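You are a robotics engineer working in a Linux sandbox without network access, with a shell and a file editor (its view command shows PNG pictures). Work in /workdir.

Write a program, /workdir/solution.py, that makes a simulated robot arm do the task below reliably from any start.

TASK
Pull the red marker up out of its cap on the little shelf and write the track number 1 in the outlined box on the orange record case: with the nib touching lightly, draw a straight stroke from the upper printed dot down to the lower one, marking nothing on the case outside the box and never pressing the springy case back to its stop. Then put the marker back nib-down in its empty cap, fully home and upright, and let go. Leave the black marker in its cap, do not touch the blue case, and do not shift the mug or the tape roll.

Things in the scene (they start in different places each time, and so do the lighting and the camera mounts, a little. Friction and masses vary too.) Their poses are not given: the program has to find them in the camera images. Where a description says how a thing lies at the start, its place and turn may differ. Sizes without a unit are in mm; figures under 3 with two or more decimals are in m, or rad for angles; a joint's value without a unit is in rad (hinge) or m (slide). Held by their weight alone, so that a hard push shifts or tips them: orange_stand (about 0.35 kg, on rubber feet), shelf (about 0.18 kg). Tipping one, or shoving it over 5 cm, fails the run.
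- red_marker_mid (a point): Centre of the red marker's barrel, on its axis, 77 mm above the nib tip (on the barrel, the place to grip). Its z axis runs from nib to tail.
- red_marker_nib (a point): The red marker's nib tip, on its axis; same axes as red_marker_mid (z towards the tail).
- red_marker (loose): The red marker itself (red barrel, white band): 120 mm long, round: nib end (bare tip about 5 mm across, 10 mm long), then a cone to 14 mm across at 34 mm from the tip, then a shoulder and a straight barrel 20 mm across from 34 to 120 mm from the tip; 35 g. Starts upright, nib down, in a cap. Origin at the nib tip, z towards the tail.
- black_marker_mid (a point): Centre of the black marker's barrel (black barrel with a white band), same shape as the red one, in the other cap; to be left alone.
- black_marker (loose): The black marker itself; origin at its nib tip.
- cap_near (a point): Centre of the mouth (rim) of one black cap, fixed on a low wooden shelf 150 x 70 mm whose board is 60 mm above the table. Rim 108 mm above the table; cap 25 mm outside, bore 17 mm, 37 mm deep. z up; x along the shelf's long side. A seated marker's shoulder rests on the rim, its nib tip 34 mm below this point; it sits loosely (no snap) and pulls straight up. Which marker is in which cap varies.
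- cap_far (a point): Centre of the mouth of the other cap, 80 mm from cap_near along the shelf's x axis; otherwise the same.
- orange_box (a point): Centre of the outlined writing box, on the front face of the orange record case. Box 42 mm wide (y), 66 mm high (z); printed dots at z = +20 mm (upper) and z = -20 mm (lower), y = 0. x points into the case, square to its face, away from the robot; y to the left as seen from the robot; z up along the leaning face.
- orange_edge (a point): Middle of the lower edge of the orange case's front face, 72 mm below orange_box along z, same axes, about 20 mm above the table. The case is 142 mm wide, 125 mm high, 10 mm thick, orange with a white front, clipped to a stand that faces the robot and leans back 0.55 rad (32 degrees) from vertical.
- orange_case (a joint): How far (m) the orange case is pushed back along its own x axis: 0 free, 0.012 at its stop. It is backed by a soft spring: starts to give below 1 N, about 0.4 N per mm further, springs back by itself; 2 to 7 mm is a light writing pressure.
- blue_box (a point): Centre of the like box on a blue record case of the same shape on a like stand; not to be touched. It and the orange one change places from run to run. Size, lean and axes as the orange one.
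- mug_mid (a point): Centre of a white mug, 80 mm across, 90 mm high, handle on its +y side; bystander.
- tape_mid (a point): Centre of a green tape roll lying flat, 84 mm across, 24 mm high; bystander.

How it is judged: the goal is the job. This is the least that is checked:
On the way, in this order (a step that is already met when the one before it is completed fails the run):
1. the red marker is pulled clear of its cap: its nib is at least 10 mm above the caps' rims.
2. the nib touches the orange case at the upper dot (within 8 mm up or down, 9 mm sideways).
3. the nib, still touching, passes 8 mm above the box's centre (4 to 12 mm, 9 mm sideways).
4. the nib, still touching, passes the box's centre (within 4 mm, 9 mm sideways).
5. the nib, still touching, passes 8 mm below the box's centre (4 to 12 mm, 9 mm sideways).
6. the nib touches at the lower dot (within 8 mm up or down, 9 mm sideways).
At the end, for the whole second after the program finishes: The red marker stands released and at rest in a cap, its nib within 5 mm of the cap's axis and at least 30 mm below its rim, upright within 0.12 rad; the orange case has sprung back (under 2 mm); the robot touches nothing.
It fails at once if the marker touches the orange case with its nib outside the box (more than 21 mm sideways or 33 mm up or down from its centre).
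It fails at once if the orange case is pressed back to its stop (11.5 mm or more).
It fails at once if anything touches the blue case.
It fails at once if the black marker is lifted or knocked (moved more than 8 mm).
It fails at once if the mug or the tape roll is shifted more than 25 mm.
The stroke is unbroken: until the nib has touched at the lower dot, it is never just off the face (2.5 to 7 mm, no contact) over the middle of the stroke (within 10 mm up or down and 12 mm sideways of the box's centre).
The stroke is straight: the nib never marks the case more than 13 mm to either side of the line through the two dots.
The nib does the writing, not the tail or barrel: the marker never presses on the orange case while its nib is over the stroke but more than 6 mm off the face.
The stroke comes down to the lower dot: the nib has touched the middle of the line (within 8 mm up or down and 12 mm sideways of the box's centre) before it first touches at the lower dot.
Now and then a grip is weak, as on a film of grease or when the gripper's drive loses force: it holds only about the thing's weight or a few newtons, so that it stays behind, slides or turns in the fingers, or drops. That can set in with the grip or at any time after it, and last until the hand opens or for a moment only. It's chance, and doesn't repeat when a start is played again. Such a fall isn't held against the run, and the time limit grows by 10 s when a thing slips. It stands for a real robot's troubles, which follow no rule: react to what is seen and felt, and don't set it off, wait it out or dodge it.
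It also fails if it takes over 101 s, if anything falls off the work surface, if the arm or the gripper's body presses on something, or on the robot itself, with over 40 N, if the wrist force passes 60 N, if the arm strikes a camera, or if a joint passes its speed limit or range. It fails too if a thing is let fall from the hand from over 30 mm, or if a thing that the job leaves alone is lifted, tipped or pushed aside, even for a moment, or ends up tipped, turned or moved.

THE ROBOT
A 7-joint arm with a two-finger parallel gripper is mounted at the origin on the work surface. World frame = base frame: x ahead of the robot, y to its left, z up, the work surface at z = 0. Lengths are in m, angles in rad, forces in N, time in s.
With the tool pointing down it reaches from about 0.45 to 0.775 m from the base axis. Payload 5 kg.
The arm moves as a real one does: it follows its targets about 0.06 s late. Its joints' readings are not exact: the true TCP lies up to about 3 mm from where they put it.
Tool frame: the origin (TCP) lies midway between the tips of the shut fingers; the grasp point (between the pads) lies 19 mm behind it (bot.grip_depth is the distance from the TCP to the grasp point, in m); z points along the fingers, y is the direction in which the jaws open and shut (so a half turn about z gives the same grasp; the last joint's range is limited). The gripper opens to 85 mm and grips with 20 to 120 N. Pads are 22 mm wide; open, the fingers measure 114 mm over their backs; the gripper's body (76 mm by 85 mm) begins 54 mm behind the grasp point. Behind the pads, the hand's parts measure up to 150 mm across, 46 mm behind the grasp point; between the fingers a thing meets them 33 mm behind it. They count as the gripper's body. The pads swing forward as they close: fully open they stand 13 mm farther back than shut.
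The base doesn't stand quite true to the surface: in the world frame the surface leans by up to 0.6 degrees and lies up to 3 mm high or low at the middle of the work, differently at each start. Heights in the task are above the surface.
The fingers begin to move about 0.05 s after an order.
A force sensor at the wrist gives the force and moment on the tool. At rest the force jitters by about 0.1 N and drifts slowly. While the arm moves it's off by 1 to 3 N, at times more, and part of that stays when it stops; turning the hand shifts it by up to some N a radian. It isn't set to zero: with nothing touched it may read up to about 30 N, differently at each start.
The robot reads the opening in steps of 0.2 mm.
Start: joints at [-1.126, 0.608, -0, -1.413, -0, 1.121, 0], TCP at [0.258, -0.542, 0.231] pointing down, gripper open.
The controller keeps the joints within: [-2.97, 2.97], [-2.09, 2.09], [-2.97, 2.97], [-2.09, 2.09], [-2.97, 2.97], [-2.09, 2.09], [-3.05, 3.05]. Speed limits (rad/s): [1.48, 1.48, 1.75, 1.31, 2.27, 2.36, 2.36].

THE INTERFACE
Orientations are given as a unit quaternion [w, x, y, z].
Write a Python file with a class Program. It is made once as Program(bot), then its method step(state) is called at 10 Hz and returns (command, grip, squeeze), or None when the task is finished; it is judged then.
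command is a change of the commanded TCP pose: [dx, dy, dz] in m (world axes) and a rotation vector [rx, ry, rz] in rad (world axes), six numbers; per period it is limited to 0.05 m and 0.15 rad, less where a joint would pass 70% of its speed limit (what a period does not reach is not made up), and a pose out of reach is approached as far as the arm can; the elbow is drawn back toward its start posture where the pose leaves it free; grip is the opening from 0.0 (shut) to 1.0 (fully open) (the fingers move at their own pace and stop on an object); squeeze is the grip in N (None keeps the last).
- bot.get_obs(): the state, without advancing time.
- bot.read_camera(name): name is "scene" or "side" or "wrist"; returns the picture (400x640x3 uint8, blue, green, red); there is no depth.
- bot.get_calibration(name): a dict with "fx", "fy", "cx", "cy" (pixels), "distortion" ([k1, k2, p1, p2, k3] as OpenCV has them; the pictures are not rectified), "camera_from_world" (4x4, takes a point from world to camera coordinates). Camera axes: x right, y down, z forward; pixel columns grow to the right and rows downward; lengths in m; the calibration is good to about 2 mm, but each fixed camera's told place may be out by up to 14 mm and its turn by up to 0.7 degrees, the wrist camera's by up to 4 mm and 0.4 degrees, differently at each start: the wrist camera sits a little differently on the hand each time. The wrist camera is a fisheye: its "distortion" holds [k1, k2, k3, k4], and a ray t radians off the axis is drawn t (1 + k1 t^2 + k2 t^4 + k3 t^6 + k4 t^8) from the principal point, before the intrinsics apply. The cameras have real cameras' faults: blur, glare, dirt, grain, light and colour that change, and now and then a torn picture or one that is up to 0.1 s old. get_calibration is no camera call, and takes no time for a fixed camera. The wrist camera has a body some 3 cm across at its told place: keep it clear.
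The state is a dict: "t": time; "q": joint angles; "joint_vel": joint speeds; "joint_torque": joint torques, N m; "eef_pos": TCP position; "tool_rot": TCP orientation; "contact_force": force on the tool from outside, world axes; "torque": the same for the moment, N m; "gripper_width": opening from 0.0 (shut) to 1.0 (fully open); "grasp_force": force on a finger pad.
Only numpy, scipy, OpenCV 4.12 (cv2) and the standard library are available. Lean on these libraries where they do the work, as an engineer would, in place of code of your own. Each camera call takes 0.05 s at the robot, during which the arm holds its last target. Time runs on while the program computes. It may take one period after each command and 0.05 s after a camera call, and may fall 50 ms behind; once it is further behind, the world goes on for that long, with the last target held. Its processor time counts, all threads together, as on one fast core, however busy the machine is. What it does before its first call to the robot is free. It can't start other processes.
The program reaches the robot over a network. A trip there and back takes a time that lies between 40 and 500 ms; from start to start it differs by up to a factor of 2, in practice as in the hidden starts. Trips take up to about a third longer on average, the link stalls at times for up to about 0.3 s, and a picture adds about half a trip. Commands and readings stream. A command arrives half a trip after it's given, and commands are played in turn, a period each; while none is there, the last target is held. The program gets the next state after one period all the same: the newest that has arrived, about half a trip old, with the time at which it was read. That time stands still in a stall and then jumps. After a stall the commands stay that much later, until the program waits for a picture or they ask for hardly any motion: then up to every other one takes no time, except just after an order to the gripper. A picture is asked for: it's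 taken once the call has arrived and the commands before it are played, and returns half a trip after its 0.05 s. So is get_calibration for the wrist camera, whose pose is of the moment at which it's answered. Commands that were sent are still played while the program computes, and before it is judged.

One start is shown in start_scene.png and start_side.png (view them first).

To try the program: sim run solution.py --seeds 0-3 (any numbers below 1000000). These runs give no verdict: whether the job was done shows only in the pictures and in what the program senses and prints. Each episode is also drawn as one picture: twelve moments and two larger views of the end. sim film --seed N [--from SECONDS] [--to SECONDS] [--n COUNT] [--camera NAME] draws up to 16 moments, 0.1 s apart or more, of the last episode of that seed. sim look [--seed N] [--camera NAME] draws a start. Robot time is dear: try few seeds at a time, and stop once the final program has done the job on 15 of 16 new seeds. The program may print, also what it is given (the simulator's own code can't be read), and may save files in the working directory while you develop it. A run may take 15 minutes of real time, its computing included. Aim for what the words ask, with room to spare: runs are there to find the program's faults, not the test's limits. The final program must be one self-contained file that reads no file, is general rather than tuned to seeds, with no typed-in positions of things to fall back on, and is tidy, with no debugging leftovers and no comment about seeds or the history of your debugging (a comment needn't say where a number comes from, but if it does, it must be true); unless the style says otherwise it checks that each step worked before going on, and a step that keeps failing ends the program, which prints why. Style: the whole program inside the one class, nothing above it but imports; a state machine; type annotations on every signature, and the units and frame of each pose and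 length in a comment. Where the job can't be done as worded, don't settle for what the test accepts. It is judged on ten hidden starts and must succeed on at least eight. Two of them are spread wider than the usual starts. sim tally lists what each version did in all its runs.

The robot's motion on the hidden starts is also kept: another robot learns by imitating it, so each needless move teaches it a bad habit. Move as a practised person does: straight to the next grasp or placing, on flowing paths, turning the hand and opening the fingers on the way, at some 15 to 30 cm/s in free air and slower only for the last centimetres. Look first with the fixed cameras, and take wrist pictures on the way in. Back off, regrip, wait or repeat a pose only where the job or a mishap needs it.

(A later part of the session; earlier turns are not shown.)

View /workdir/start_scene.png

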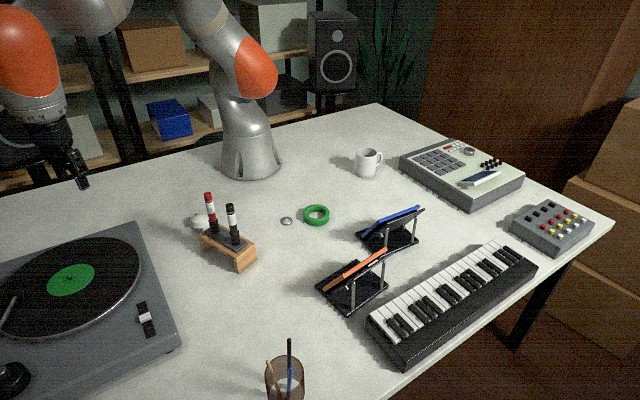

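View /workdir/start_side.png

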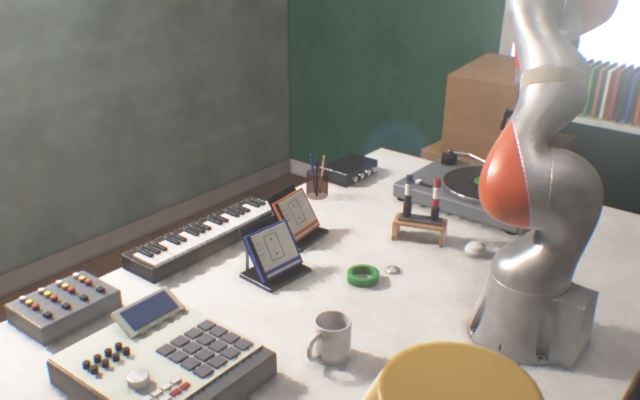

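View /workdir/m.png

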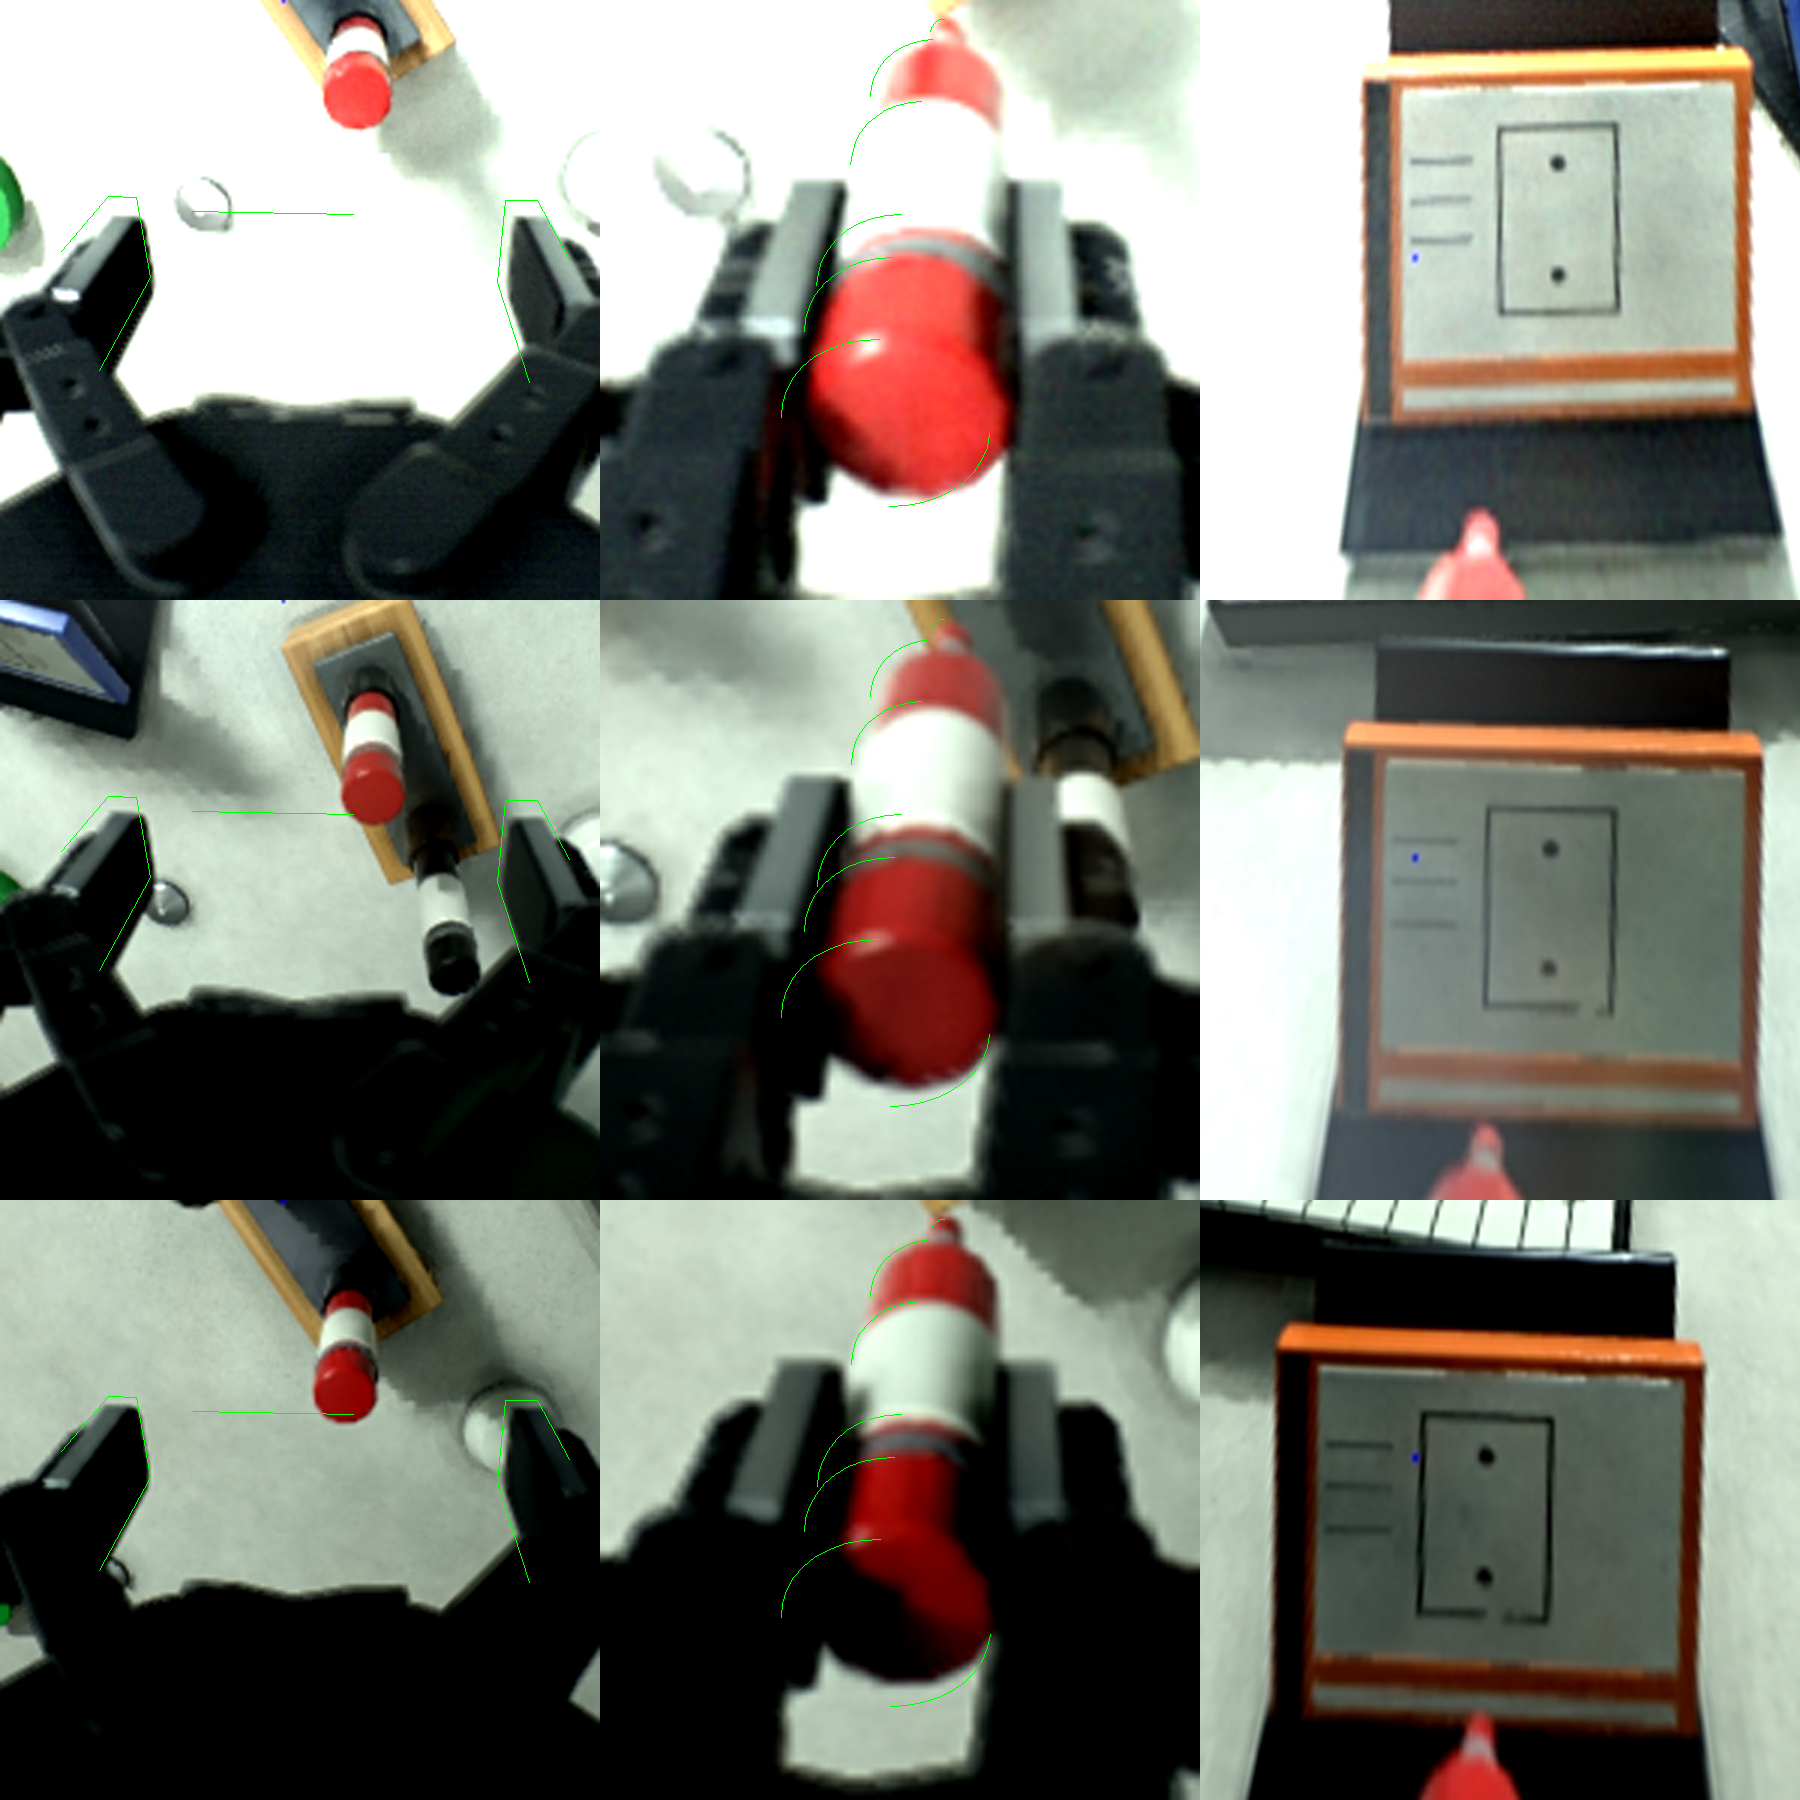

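```bash
cd /workdir; cat > p_head.py <<'E'
from typing import Any, Callable, Generator, Iterator, Optional, Sequence

import cv2
import numpy as np
from scipy import ndimage
from scipy.optimize import least_squares
from scipy.spatial.transform import Rotation


class Program:
    """Takes the red marker, writes a 1 on the orange case and puts the marker back.

    Lengths are in m, angles in rad, forces in N and times in s. A pose is a 4x4 matrix. Frames:
      world   the robot's base: x ahead, y left, z up
      tool    at the TCP: z along the fingers, y along the jaws, the camera on the +x side
      case    at the centre of the box: x into the face, y left, z up the face
      marker  at the nib tip: z towards the tail
    """

    PERIOD = 0.1  # s

    # Marker: m along its z axis from the nib tip; radii in m.
    SHOULDER = 0.034
    BAND = (0.061, 0.0975)
    TAIL = (0.1035, 0.120)
    BARREL_RADIUS = 0.010
    NIB_RADIUS = 0.0025
    RIM_HEIGHT = 0.108  # m, world z of the caps' rims

    # Case: m, case frame.
    CASE_HALF_WIDTH = 0.071
    CASE_TOP = 0.053
    CASE_BOTTOM = -0.072
    CASE_THICKNESS = 0.010
    BOX_HALF = (0.021, 0.033)
    DOT = 0.020
    LEAN = 0.55  # rad, back from vertical
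    BOX_HEIGHT = 0.0814  # m, world z of the box's centre

    # Plan-view grid over the work surface: m, world x and y ranges and cell size.
    AREA = ((0.15, 0.95), (-0.60, 0.60))
    CELL = 0.004

E
cat > p_view.py <<'E'
    class View:
        """A white-balanced picture and the geometry of the camera that took it."""

        def __init__(self, image: np.ndarray, lens: dict, pose: np.ndarray) -> None:
            self.pose = pose  # the camera in the world, m
            self.matrix = np.array([[lens["fx"], 0, lens["cx"]], [0, lens["fy"], lens["cy"]], [0, 0, 1]])
            self.distortion = np.asarray(lens["distortion"], float)
            image = image.astype(np.float32)
            # The brighter part of the work surface (m, world) is the white reference.
            surface = np.mgrid[0.3:0.7:25j, -0.35:0.35:25j, 0:1].reshape(3, -1).T
            colours = self.sample(image, surface[None])[0]
            colours = colours[np.argsort(colours.sum(1))][-150:-30]
            blue, green, red = cv2.split(image / np.maximum(np.median(colours, 0), 10))
            self.red = np.maximum(red - green - 1.5 * np.maximum(green - blue, 0), 0)
            self.pure_red = self.red / (red + 0.15)  # much the same in light and shade
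            self.orange = np.maximum(red - green - 0.4 * np.abs(green - blue), 0)
            self.warm = np.maximum(red - blue, 0) / (red + 0.3)
            self.light = np.sqrt(green + 0.02)

        def project(self, points: np.ndarray) -> np.ndarray:
            """Pixels of points (m, world)."""
            local = (points.reshape(-1, 3) - self.pose[:3, 3]) @ self.pose[:3, :3]
            local = (local / np.maximum(local[:, 2:], 1e-3))[:, None]
            if len(self.distortion) == 4:
                pixels = cv2.fisheye.distortPoints(local[..., :2].copy(), self.matrix, self.distortion)
            else:
                pixels = cv2.projectPoints(local, np.zeros(3), np.zeros(3), self.matrix, self.distortion)[0]
            return pixels.reshape(points.shape[:-1] + (2,))

        def sample(self, channel: np.ndarray, points: np.ndarray) -> np.ndarray:
            """Values of a channel at a 2-D array of points (m, world); zero outside the picture."""
            return cv2.remap(channel, self.project(points).astype(np.float32), None, cv2.INTER_LINEAR)

E
cat > p_vis.py <<'E'
    # ------------------------------------------------------------------ geometry

    @staticmethod
    def _pose(position: Sequence[float], axes: np.ndarray) -> np.ndarray:
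        """Pose from a position (m) and a rotation matrix in the same frame."""
        pose = np.eye(4)
        pose[:3, :3], pose[:3, 3] = axes, position
        return pose

    @staticmethod
    def _apply(pose: np.ndarray, points: Any) -> np.ndarray:
        """Takes points (m) from a pose's own frame to the frame that the pose is given in."""
        return np.asarray(points) @ pose[:3, :3].T + pose[:3, 3]

    @staticmethod
    def _unit(vectors: np.ndarray) -> np.ndarray:
        return vectors / np.maximum(np.linalg.norm(vectors, axis=-1, keepdims=True), 1e-12)

    def _case_axes(self, yaw: float) -> np.ndarray:
        """World axes of a case whose back points along yaw (rad, about world z)."""
        return Rotation.from_euler("ZY", [yaw, self.LEAN]).as_matrix()

    # ------------------------------------------------------------------ fixed cameras

    def _plan_view(self, view: View, channel: np.ndarray, height: float) -> np.ndarray:
        """A channel resampled on the plan-view grid at a height (m, world z)."""
        x, y = np.meshgrid(*(np.arange(low + 2 * self.CELL, high, 5 * self.CELL) for low, high in self.AREA),
                           indexing="ij")
        pixels = view.project(np.stack([x, y, np.full_like(x, height)], -1)).clip(-1e3, 2e3)
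        return cv2.remap(channel, cv2.resize(pixels.astype(np.float32), None, fx=5, fy=5), None, cv2.INTER_LINEAR)

    def _triangulate(self, views: list, scores: list, height: float) -> tuple[np.ndarray, int, float]:
        """Best joint peak of the scene and side cameras' (turn, x, y) scores at a height (m, world z).

        Returns its place (m, world), its turn index and its strength.
        """
        slack = 16  # cells by which the side camera's calibration may displace its peak
        joint = np.maximum(scores[0], 0) * ndimage.maximum_filter(scores[1], (1, 2 * slack + 1, 2 * slack + 1))
        turn, *cell = np.unravel_index(joint.argmax(), joint.shape)
        corner = np.maximum(np.array(cell) - slack, 0)
        window = scores[1][turn, corner[0]:cell[0] + slack + 1, corner[1]:cell[1] + slack + 1]
        cells = np.array([cell, corner + np.unravel_index(window.argmax(), window.shape)])
        places = np.array(self.AREA)[:, 0] + self.CELL * cells  # m, world x and y
        weights = []
        for view, place in zip(views, places):
            ray = np.append(place, height) - view.pose[:3, 3]
            weights.append((np.eye(3) - np.outer(ray, ray) / (ray @ ray))[:2, :2] / np.linalg.norm(ray))
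        place = np.linalg.solve(sum(weights), sum(w @ p for w, p in zip(weights, places)))
        return np.append(place, height), int(turn), float(np.sqrt(max(joint.max(), 0)))

    def _spot_marker(self, views: list) -> Optional[np.ndarray]:
        """Rough nib tip (m, world) of the red marker standing in its cap."""
        nib_height = self.RIM_HEIGHT - self.SHOULDER  # m, world z, like the next two
        upper = nib_height + np.mean(self.TAIL)
        lower = nib_height + (self.SHOULDER + self.BAND[0]) / 2
        scores = []
        for view, weight in zip(views, (0.3, 1.0)):  # the black marker can hide the lower part from the scene camera
            blobs = cv2.GaussianBlur(view.red, (0, 0), 1.5) - cv2.GaussianBlur(view.red, (0, 0), 5)
            score = self._plan_view(view, blobs, upper) + weight * self._plan_view(view, blobs, lower)
            scores.append(score[None] / (1 + weight))
        place, _, strength = self._triangulate(views, scores, upper)
        return np.append(place[:2], nib_height) if strength > 0.06 else None

    def _spot_case(self, views: list) -> Optional[np.ndarray]:
        """Rough pose (m, world) of the orange case, from the parts of its rim that each camera sees."""
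        middle = self.CASE_THICKNESS / 2
        anchor = np.array([middle, 0, self.CASE_TOP])  # m, case frame, like the point lists below
        top = [(middle, y, self.CASE_TOP) for y in np.linspace(-0.066, 0.066, 12)]
        left, right = ([(middle, sign * self.CASE_HALF_WIDTH, z) for z in np.linspace(-0.066, 0.042, 9)]
                       for sign in (1, -1))
        stripes = [(0, y, z) for y in np.linspace(-0.06, 0.06, 6) for z in (-0.070, -0.054)]
        height = self.BOX_HEIGHT + self._case_axes(0)[2] @ anchor  # m, world z
        yaws = np.arange(-1.3, 1.31, 0.07)
        pad = 40
        scores = []
        for view, points in zip(views, (top + right, top + left + stripes)):
            ridges = cv2.GaussianBlur(view.orange, (0, 0), 1.2) - cv2.GaussianBlur(view.orange, (0, 0), 6)
            ridges = np.sign(ridges) * np.sqrt(np.abs(ridges))
            points = np.array(points) - anchor
            heights = np.round(height + points @ self._case_axes(0)[2], 4)
            layers = {z: np.pad(self._plan_view(view, ridges, z), pad) for z in set(heights)}
            rows, columns = np.array(layers[heights[0]].shape) - 2 * pad
            score = np.zeros((len(yaws), rows, columns), np.float32)
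            for k, yaw in enumerate(yaws):
                shifts = np.round(points @ self._case_axes(yaw).T / self.CELL).astype(int) + pad
                for (i, j, _), z in zip(shifts, heights):
                    score[k] += layers[z][i:i + rows, j:j + columns]
            scores.append(score / len(points))
        place, turn, strength = self._triangulate(views, scores, height)
        axes = self._case_axes(yaws[turn])
        return self._pose(place - axes @ anchor, axes) if strength > 0.12 else None

    # ------------------------------------------------------------------ wrist camera

    def _fit_edges(self, view: View, model: Callable[[np.ndarray], np.ndarray], cues: list,
                   start: np.ndarray, spread: Sequence[float], reaches: Sequence[float]) -> tuple[np.ndarray, float]:
        """Moves a model's outline onto the edges in a picture.

        model(parameters) gives (n, 2, 3) points (m, world): one on the outline and one just outside it.
        cues holds (channel, order) for each: order 1 is a drop outwards, order 2 a dark line.
        spread is each parameter's prior deviation from start; reaches are the search ranges in pixels.
        Returns the parameters and the share of the outline that lies on an edge.
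        """
        values = np.append(start, 0.0)  # the last is how far (pixels) blur and glare move the drops outwards
        prior, spread = values.copy(), np.append(spread, 0.5)
        drops = np.array([order == 1 for _, order in cues])
        for reach in reaches:
            pixels = view.project(model(values[:-1]))
            normals = self._unit(pixels[:, 1] - pixels[:, 0])
            steps = np.arange(-reach - 3, reach + 3.01, 0.1)
            lines = (pixels[:, :1] + steps[:, None] * normals[:, None]).astype(np.float32)
            response = np.zeros(lines.shape[:2])
            for name, order in set(cues):
                rows = [cue == (name, order) for cue in cues]
                channel = -view.light if name == "dark" else getattr(view, name)
                profiles = cv2.remap(channel, lines[rows], None, cv2.INTER_LINEAR)
                response[rows] = ndimage.gaussian_filter1d(profiles, 9, order=order) * (-9) ** order
            response = np.maximum(response, 0) * (np.abs(steps) <= reach)
            best = (response * np.exp(-0.3 * (steps / reach) ** 2)).argmax(1)
            found = pixels[:, 0] + steps[best, None] * normals
            weights = np.clip(response.max(1) / 0.05, 0, 1) * (np.abs(steps[best]) < reach - 0.15)

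            def misfit(trial: np.ndarray) -> np.ndarray:
                return ((found - view.project(model(trial[:-1])[:, 0])) * normals).sum(1) - drops * trial[-1]

            def residuals(trial: np.ndarray) -> np.ndarray:
                error = misfit(trial) / 0.5
                return np.append(weights * np.sign(error) * np.sqrt(np.log1p(error ** 2)), (trial - prior) / spread)

            values = least_squares(residuals, values, x_scale=spread, max_nfev=12, ftol=1e-3).x
        return values[:-1], float(np.mean((np.abs(misfit(values)) < 1.2) & (weights > 0.2)))

    def _fit_mount(self, view: View) -> Optional[np.ndarray]:
        """How far (m, tool frame) the fully open pads appear from where they really are."""
        outline = []
        for sign in (1, -1):
            inner, outer, tip, half = sign * 0.0425, sign * 0.0495, -0.0135, 0.011  # m, tool frame
            for a, b, outwards in (((half, outer, tip - 0.020), (half, outer, tip), (0, sign, 0)),
                                   ((half, outer, tip), (half, inner, tip), (0, 0, 1)),
                                   ((half, inner, tip), (-half, inner, tip), (0, -sign, 0)),
                                   ((-half, inner, tip), (-half, inner, tip - 0.030), (0, -sign, 0))):
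                outline += [(p, np.subtract(b, a), outwards) for p in np.linspace(a, b, 9)[2:-2]]
        pairs = self._square_off(view, self.tool, outline)
        shift, share = self._fit_edges(view, lambda x: self._apply(self.tool, pairs + x), [("dark", 1)] * len(pairs),
                                       np.zeros(3), [0.003, 0.003, 0.002], (10, 6, 3, 3))
        return shift if share > 0.5 and np.linalg.norm(shift) < 0.008 else None

    def _square_off(self, view: View, frame: np.ndarray, outline: list) -> np.ndarray:
        """Turns (point, tangent, outwards) triples into point pairs that cross the edge squarely in the picture.

        All are in m in the given frame, itself a pose in the world.
        """
        points, tangents, outwards = np.array(outline, float).transpose(1, 0, 2)
        rays = points - self._apply(np.linalg.inv(frame), view.pose[:3, 3])
        across = self._unit(np.cross(rays, tangents))
        across *= np.sign((across * outwards).sum(1, keepdims=True))
        return np.stack([points, points + 0.001 * across], 1)

    def _on_marker(self, view: View, nibs: np.ndarray, axes: np.ndarray, spots: np.ndarray) -> np.ndarray:
        """World points (m) on markers with the given nib tips (m, world) and axes (world).

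        Each spot is (m along the axis, m from the axis, rad round from the side facing the camera).
        """
        along, radius, angle = spots.T
        side = self._unit(np.cross(axes, view.pose[:3, 3] - nibs))
        frames = np.stack([axes, np.cross(side, axes), side], 1)
        return nibs[:, None] + np.stack([along, radius * np.cos(angle), radius * np.sin(angle)], 1) @ frames

    def _marker_scores(self, view: View, nibs: np.ndarray, axes: np.ndarray) -> np.ndarray:
        """How well each guess of nib tip (m, world) and axis explains the red, white, red pattern."""
        r = self.BARREL_RADIUS
        lower, band, upper = ([(s, r, a) for s in stations for a in (-0.8, 0, 0.8)]
                              for stations in ((0.038, 0.047, 0.057), (0.065, 0.079, 0.094), (0.107, 0.112, 0.118)))
        beside = [(s, 1.4 * r, a) for s in (0.040, 0.055, 0.108, 0.118) for a in (-1.57, 1.57)] + [(0.124, 1.2 * r, 3.14)]
        points = self._on_marker(view, nibs, axes, np.array(lower + band + upper + beside))
        red = view.sample(view.pure_red, points).reshape(-1, 4, 9).mean(2).T
        light = view.sample(view.light, points[:, :18]).reshape(-1, 2, 9).mean(2).T
        return np.sqrt(red[0] * red[2]) - red[1] - 0.5 * red[3] + 0.3 * (light[1] - light[0])

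    def _fit_marker(self, view: View, place: Callable[[np.ndarray], tuple], guesses: np.ndarray,
                    spread: Sequence[float], bare_nib: bool) -> Optional[np.ndarray]:
        """Picks the best guess of the red marker's parameters and refines it; None if it isn't there.

        place turns rows of parameters into nib tips (m, world) and axes (world).
        """
        scores = self._marker_scores(view, *place(guesses))
        start = guesses[scores.argmax()]
        (nib,), (axis,) = place(start[None])
        sees_tail = (view.pose[:3, 3] - nib) @ axis > self.TAIL[1]
        r, step = self.BARREL_RADIUS, 0.001  # m
        near = np.linspace(-1.0, 1.0, 9)
        arcs = [(self.BAND[0], near, -1, "light"), (self.BAND[1], near, 1, "light"),
                (self.TAIL[0], near[1:-1], -1, "pure_red"), (self.TAIL[1], 1.2 * near + np.pi * sees_tail, 1, "pure_red"),
                (self.SHOULDER, [-1.1, -0.9, -0.7, 0.7, 0.9, 1.1] if bare_nib else near, -1, "pure_red")]
        # Each edge is a spot, a spot further along the edge, a spot outside it and a channel.
        edges = [((s, r, a), (s, r, a + 0.01), (s + out * step, r, a), name) for s, angles, out, name in arcs for a in angles]
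        edges += [((s, r, a), (s + step, r, a), (s, r + step, a), "pure_red")
                  for s in (0.040, 0.046, 0.052, 0.108, 0.112, 0.116) for a in (-1.45, 1.45)]
        if bare_nib:
            r = self.NIB_RADIUS
            edges += [((step, r, a), (step, r, a + 0.01), (0, r, a), "pure_red") for a in (-1.2, -0.5, 0, 0.5, 1.2)]
        spots = np.array([edge[:3] for edge in edges]).reshape(-1, 3)

        def model(parameters: np.ndarray) -> np.ndarray:
            triples = self._on_marker(view, *place(parameters[None]), spots).reshape(-1, 3, 3)
            triples[:, 1:] -= triples[:, :1]
            return self._square_off(view, np.eye(4), triples)

        fitted, share = self._fit_edges(view, model, [(edge[3], 1) for edge in edges], start, spread, (4, 2.5, 2))
        self.dbg = (scores.max(), share, start, model(fitted))  #DBG
        return fitted if scores.max() > 0.2 and share > 0.4 else None

    def _see_standing(self, view: View, near: np.ndarray) -> Optional[np.ndarray]:
        """Nib tip (m, world) of the red marker standing upright close to near (m, world)."""
        guesses = near + np.mgrid[-0.05:0.05:51j, -0.05:0.05:51j, 0:1].reshape(3, -1).T
        return self._fit_marker(view, lambda x: (x, np.tile([0.0, 0.0, 1.0], (len(x), 1))), guesses,
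                                [0.01, 0.01, 0.002], False)

    def _see_held(self, view: View) -> Optional[np.ndarray]:
        """Pose (m, tool frame) of the marker between the pads, where it can slide and turn about tool y."""

        def in_tool(x: np.ndarray) -> tuple[np.ndarray, np.ndarray]:
            # Columns: m that the axis passes beside the grasp point, m along tool y, m from there to the nib, rad turned.
            beside, y, reach, turn = x.T[..., None]
            axes = -np.hstack([np.sin(turn), 0 * turn, np.cos(turn)])
            return [0, 0, -self.grip_depth] + y * [0, 1, 0] + beside * np.cross(axes, [0, 1, 0]) - reach * axes, axes

        def in_world(x: np.ndarray) -> tuple[np.ndarray, np.ndarray]:
            nibs, axes = in_tool(x)
            return self._apply(self.tool, nibs), axes @ self.tool[:3, :3].T

        axis, nib = self.held[:3, 2], self.held[:3, 3] + [0, 0, self.grip_depth]
        last = np.array([nib @ np.cross(axis, [0, 1, 0]), nib[1], -nib @ axis, np.arctan2(-axis[0], -axis[2])])
        guesses = np.mgrid[-0.012:0.012:7j, 0:1, 0.05:0.136:0.003, -1.2:1.2:41j].reshape(4, -1).T
        fitted = self._fit_marker(view, in_world, np.vstack([last, guesses]), [0.004, 0.001, 0.01, 0.1], True)
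        if fitted is None:
            return None
        return self._pose(in_tool(fitted[None])[0][0], Rotation.from_euler("YX", [fitted[3], np.pi]).as_matrix())

    def _see_case(self, view: View) -> Optional[np.ndarray]:
        """Pose (m, world) of the orange case, from its printed box, its dots and its rim."""
        (box_y, box_z), half, top = self.BOX_HALF, self.CASE_HALF_WIDTH, self.CASE_TOP  # m, case frame

        # Match the print, at 1 mm per pixel, against the picture laid flat on the expected face.
        pattern = np.ones((87, 63), np.float32)
        cv2.rectangle(pattern, (10, 10), (52, 76), 0)
        for row in (23, 63):
            cv2.circle(pattern, (31, row), 2, 0, -1)
        pattern = cv2.GaussianBlur(pattern, (0, 0), 2)
        face = np.mgrid[-0.11:0.11:221j, -0.08:0.08:161j, 0:1][::-1, ..., 0].transpose(1, 2, 0)  # m, case frame
        matches = []
        for turn in np.linspace(-0.24, 0.24, 7):
            axes = Rotation.from_euler("z", turn).as_matrix() @ self.case[:3, :3]
            points = self.case[:3, 3] + face @ axes.T
            flat = view.sample(view.light, points)
            lines = -cv2.morphologyEx(flat, cv2.MORPH_BLACKHAT, np.ones((9, 9)))
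            match = cv2.matchTemplate(cv2.GaussianBlur(lines, (0, 0), 1.5), pattern, cv2.TM_CCOEFF_NORMED)
            _, score, _, (column, row) = cv2.minMaxLoc(match)
            matches.append((score, points[row + 43, column + 31], axes))
        score, centre, axes = max(matches, key=lambda match: match[0])
        ray = centre - view.pose[:3, 3]
        rough = self._pose(centre + ray * (self.BOX_HEIGHT - centre[2]) / ray[2], axes)  # m, world

        along_y, along_z = (0, 1, 0), (0, 0, 1)
        printed = [((0, y, z), along_z, along_y) for y in (-box_y, box_y) for z in np.linspace(-0.027, 0.027, 10)]
        printed += [((0, y, z), along_y, along_z) for z in (-box_z, box_z) for y in np.linspace(-0.016, 0.016, 8)]
        printed += 3 * [((0, 0, z), *pair) for z in (-self.DOT, self.DOT) for pair in ((along_y, along_z), (along_z, along_y))]
        rim = [((self.CASE_THICKNESS, y, top), along_y, (1, 0, 1)) for y in np.linspace(-0.064, 0.064, 14)]
        rim += [((0, y, self.CASE_BOTTOM), along_y, (0, 0, -1)) for y in np.linspace(-0.064, 0.054, 14)]
        rim += [((0, -half, z), along_z, (0, -1, 0)) for z in np.linspace(-0.064, 0.046, 12)]
        rim += [((x, sign * half, top), (1, 0, 0), (0, sign, 0)) for x in (0.004, 0.006) for sign in (1, -1)]
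        pairs = self._square_off(view, rough, printed + rim)

        def moved(x: np.ndarray) -> np.ndarray:
            return self._pose(rough[:3, 3] + x[:3], Rotation.from_rotvec(x[3:]).as_matrix() @ rough[:3, :3])

        fitted, share = self._fit_edges(view, lambda x: self._apply(moved(x), pairs),
                                        [("light", 2)] * len(printed) + [("warm", 1)] * len(rim),
                                        np.zeros(6), [0.02, 0.02, 0.004, 0.008, 0.008, 0.1], (4, 3, 2))
        self.dbg = (score, share, fitted, self._apply(moved(fitted), pairs))  #DBG
        return moved(fitted) if score > 0.35 and share > 0.6 else None
E
cat p_head.py p_view.py p_vis.py > vis.py
cat > t3.py <<'E'
from vis import *
import pickle,glob,time
np.set_printoptions(precision=2,suppress=True,linewidth=170)
P=Program();P.grip_depth=.019
def TT(st): return P._pose(st['eef_pos'],Rotation.from_quat(st['tool_rot'],scalar_first=True).as_matrix())
for f in sorted(glob.glob('d/p_*')):
    D=pickle.load(open(f,'rb'));P.tool=TT(D['st']);im,c=D['wrist']
    s=P._fit_mount(P.View(im,c,np.linalg.inv(c['camera_from_world'])));print(f'{D["side"][1]["camera_from_world"][0,3]:.3f}',s if s is None else s*1e3)
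T=[]
for f in sorted(glob.glob('d/q_*')):
  row=[];print(f)
  for tag,im,c,st,ex in pickle.load(open(f,'rb'))[1]:
    P.tool=TT(st);C=np.linalg.inv(c['camera_from_world']);t=time.process_time()
    if tag=='look': sh=P._fit_mount(P.View(im,c,C));print('mount',sh*1e3);near=np.r_[ex[:2],.074]
    C[:3,3]-=P.tool[:3,:3]@sh;v=P.View(im,c,C);pts=[]
    if tag in('look','pre','closed','end'):
        n=P._see_standing(v,near);print(tag,n*1e3,P._apply(np.linalg.inv(P.tool),n)*1e3,np.array(P.dbg[:2]),time.process_time()-t);pts+=list(P.dbg[3])
    else:
        P.held=P._pose([0,0,.078],np.diag([1,-1,-1.]))
        h=P._see_held(v);print(tag,'held',h[:3,3]*1e3,h[0,2].round(3),np.array(P.dbg[:2]),P.dbg[2]*1e3,time.process_time()-t);pts+=list(P.dbg[3])
    if tag[:4]=='case':
        P.case=P._pose(ex[0],P._case_axes(ex[1]));k=P._see_case(v);print('    case',k[:3,3]*1e3,Rotation.from_matrix(k[:3,:3]).as_euler('ZYX')*1e3,np.array(P.dbg[:2]),time.process_time()-t);pts+=list(P.dbg[3])
    if tag in('look','case','cap'):
        o=cv2.resize(im[115:305,250:410],None,fx=3,fy=3,interpolation=2)
        for u in (v.project(np.array(pts))-[250,115]+.5)*3-.5: cv2.line(o,*u.round().astype(int).tolist(),(0,255,0))
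        row.append(o)
  T.append(np.vstack(row))
cv2.imwrite('m.png',np.hstack(T))
E
OMP_NUM_THREADS=1 python3 t3.py
```

View /workdir/m.png

```text
0.392 [-0.23  1.01 -2.87]
0.429 [-3.08  1.34 -1.47]
0.413 [-1.84 -1.78 -2.29]
0.404 [-2.79  2.13 -2.9 ]
0.413 [ 2.49  1.6  -0.66]
0.391 [0.35 1.04 1.73]
0.390 [-0.67  2.03 -3.93]
0.418 [-0.69 -0.12 -2.33]
0.429 [-0.91  2.63 -1.31]
0.418 [-2.75 -1.46  0.4 ]
0.400 [-1.23 -0.56 -2.73]
0.419 [-3.47  1.95 -0.88]
d/q_42150.pkl
mount [-2.7  -1.95 -0.26]
look [ 584.31 -348.01   70.2 ] [ -8.33  -3.55 154.81] [0.61 0.96] 0.08035803699999988
pre [ 584.18 -348.05   68.73] [ 2.15  1.84 83.28] [0.83 0.93] 0.05428020599999983
closed [ 584.98 -347.33   71.21] [ 2.46  0.78 80.79] [0.72 0.73] 0.05338554699999998
up held [ 2.01  0.49 82.81] -0.005 [0.5  0.75] [  0.   0. 104.   0.] 0.12567038500000005
case held [-2.46 -0.18 99.  ] -0.043 [0.58 0.61] [-12.   0. 125.  60.] 0.13480955499999991
    case [622.2  -37.12  79.28] [282.71 562.16  -0.08] [0.94 1.  ] 0.21287496999999989
case2 held [-3.91  0.05 99.94] -0.033 [0.57 0.61] [-12.   0. 125.  60.] 0.13593267399999998
    case [622.05 -37.22  78.33] [288.41 562.34   5.04] [0.93 0.96] 0.19930450700000013
cap held [ 2.22  0.43 83.42] -0.011 [0.59 0.77] [ -4.   0. 113.   0.] 0.13234139600000017
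end [ 584.6  -346.62   70.14] [  1.75   0.4  161.87] [0.61 0.95] 0.060651471999999984
d/q_42837.pkl
mount [-2.92  1.84 -1.56]
look [ 464.78 -144.63   71.26] [ 25.23   6.36 153.74] [0.37 0.78] 0.10653931200000022
pre [ 464.38 -144.73   70.54] [ 3.57 -1.78 81.43] [0.53 0.85] 0.0528036489999999
closed [ 464.04 -146.25   72.71] [ 3.68 -0.24 79.28] [0.62 0.8 ] 0.045236005000000024
up held [-2.43  0.15 83.35] 0.033 [0.32 0.61] [ -4.   0. 113.   0.] 0.09087308900000002
Traceback (most recent call last):
  File "/workdir/t3.py", line 20, in <module>
    h=P._see_held(v);print(tag,'held',h[:3,3]*1e3,h[0,2].round(3),np.array(P.dbg[:2]),P.dbg[2]*1e3,time.process_time()-t);pts+=list(P.dbg[3])
                                      ~^^^^^^
TypeError: 'NoneType' object is not subscriptable
```

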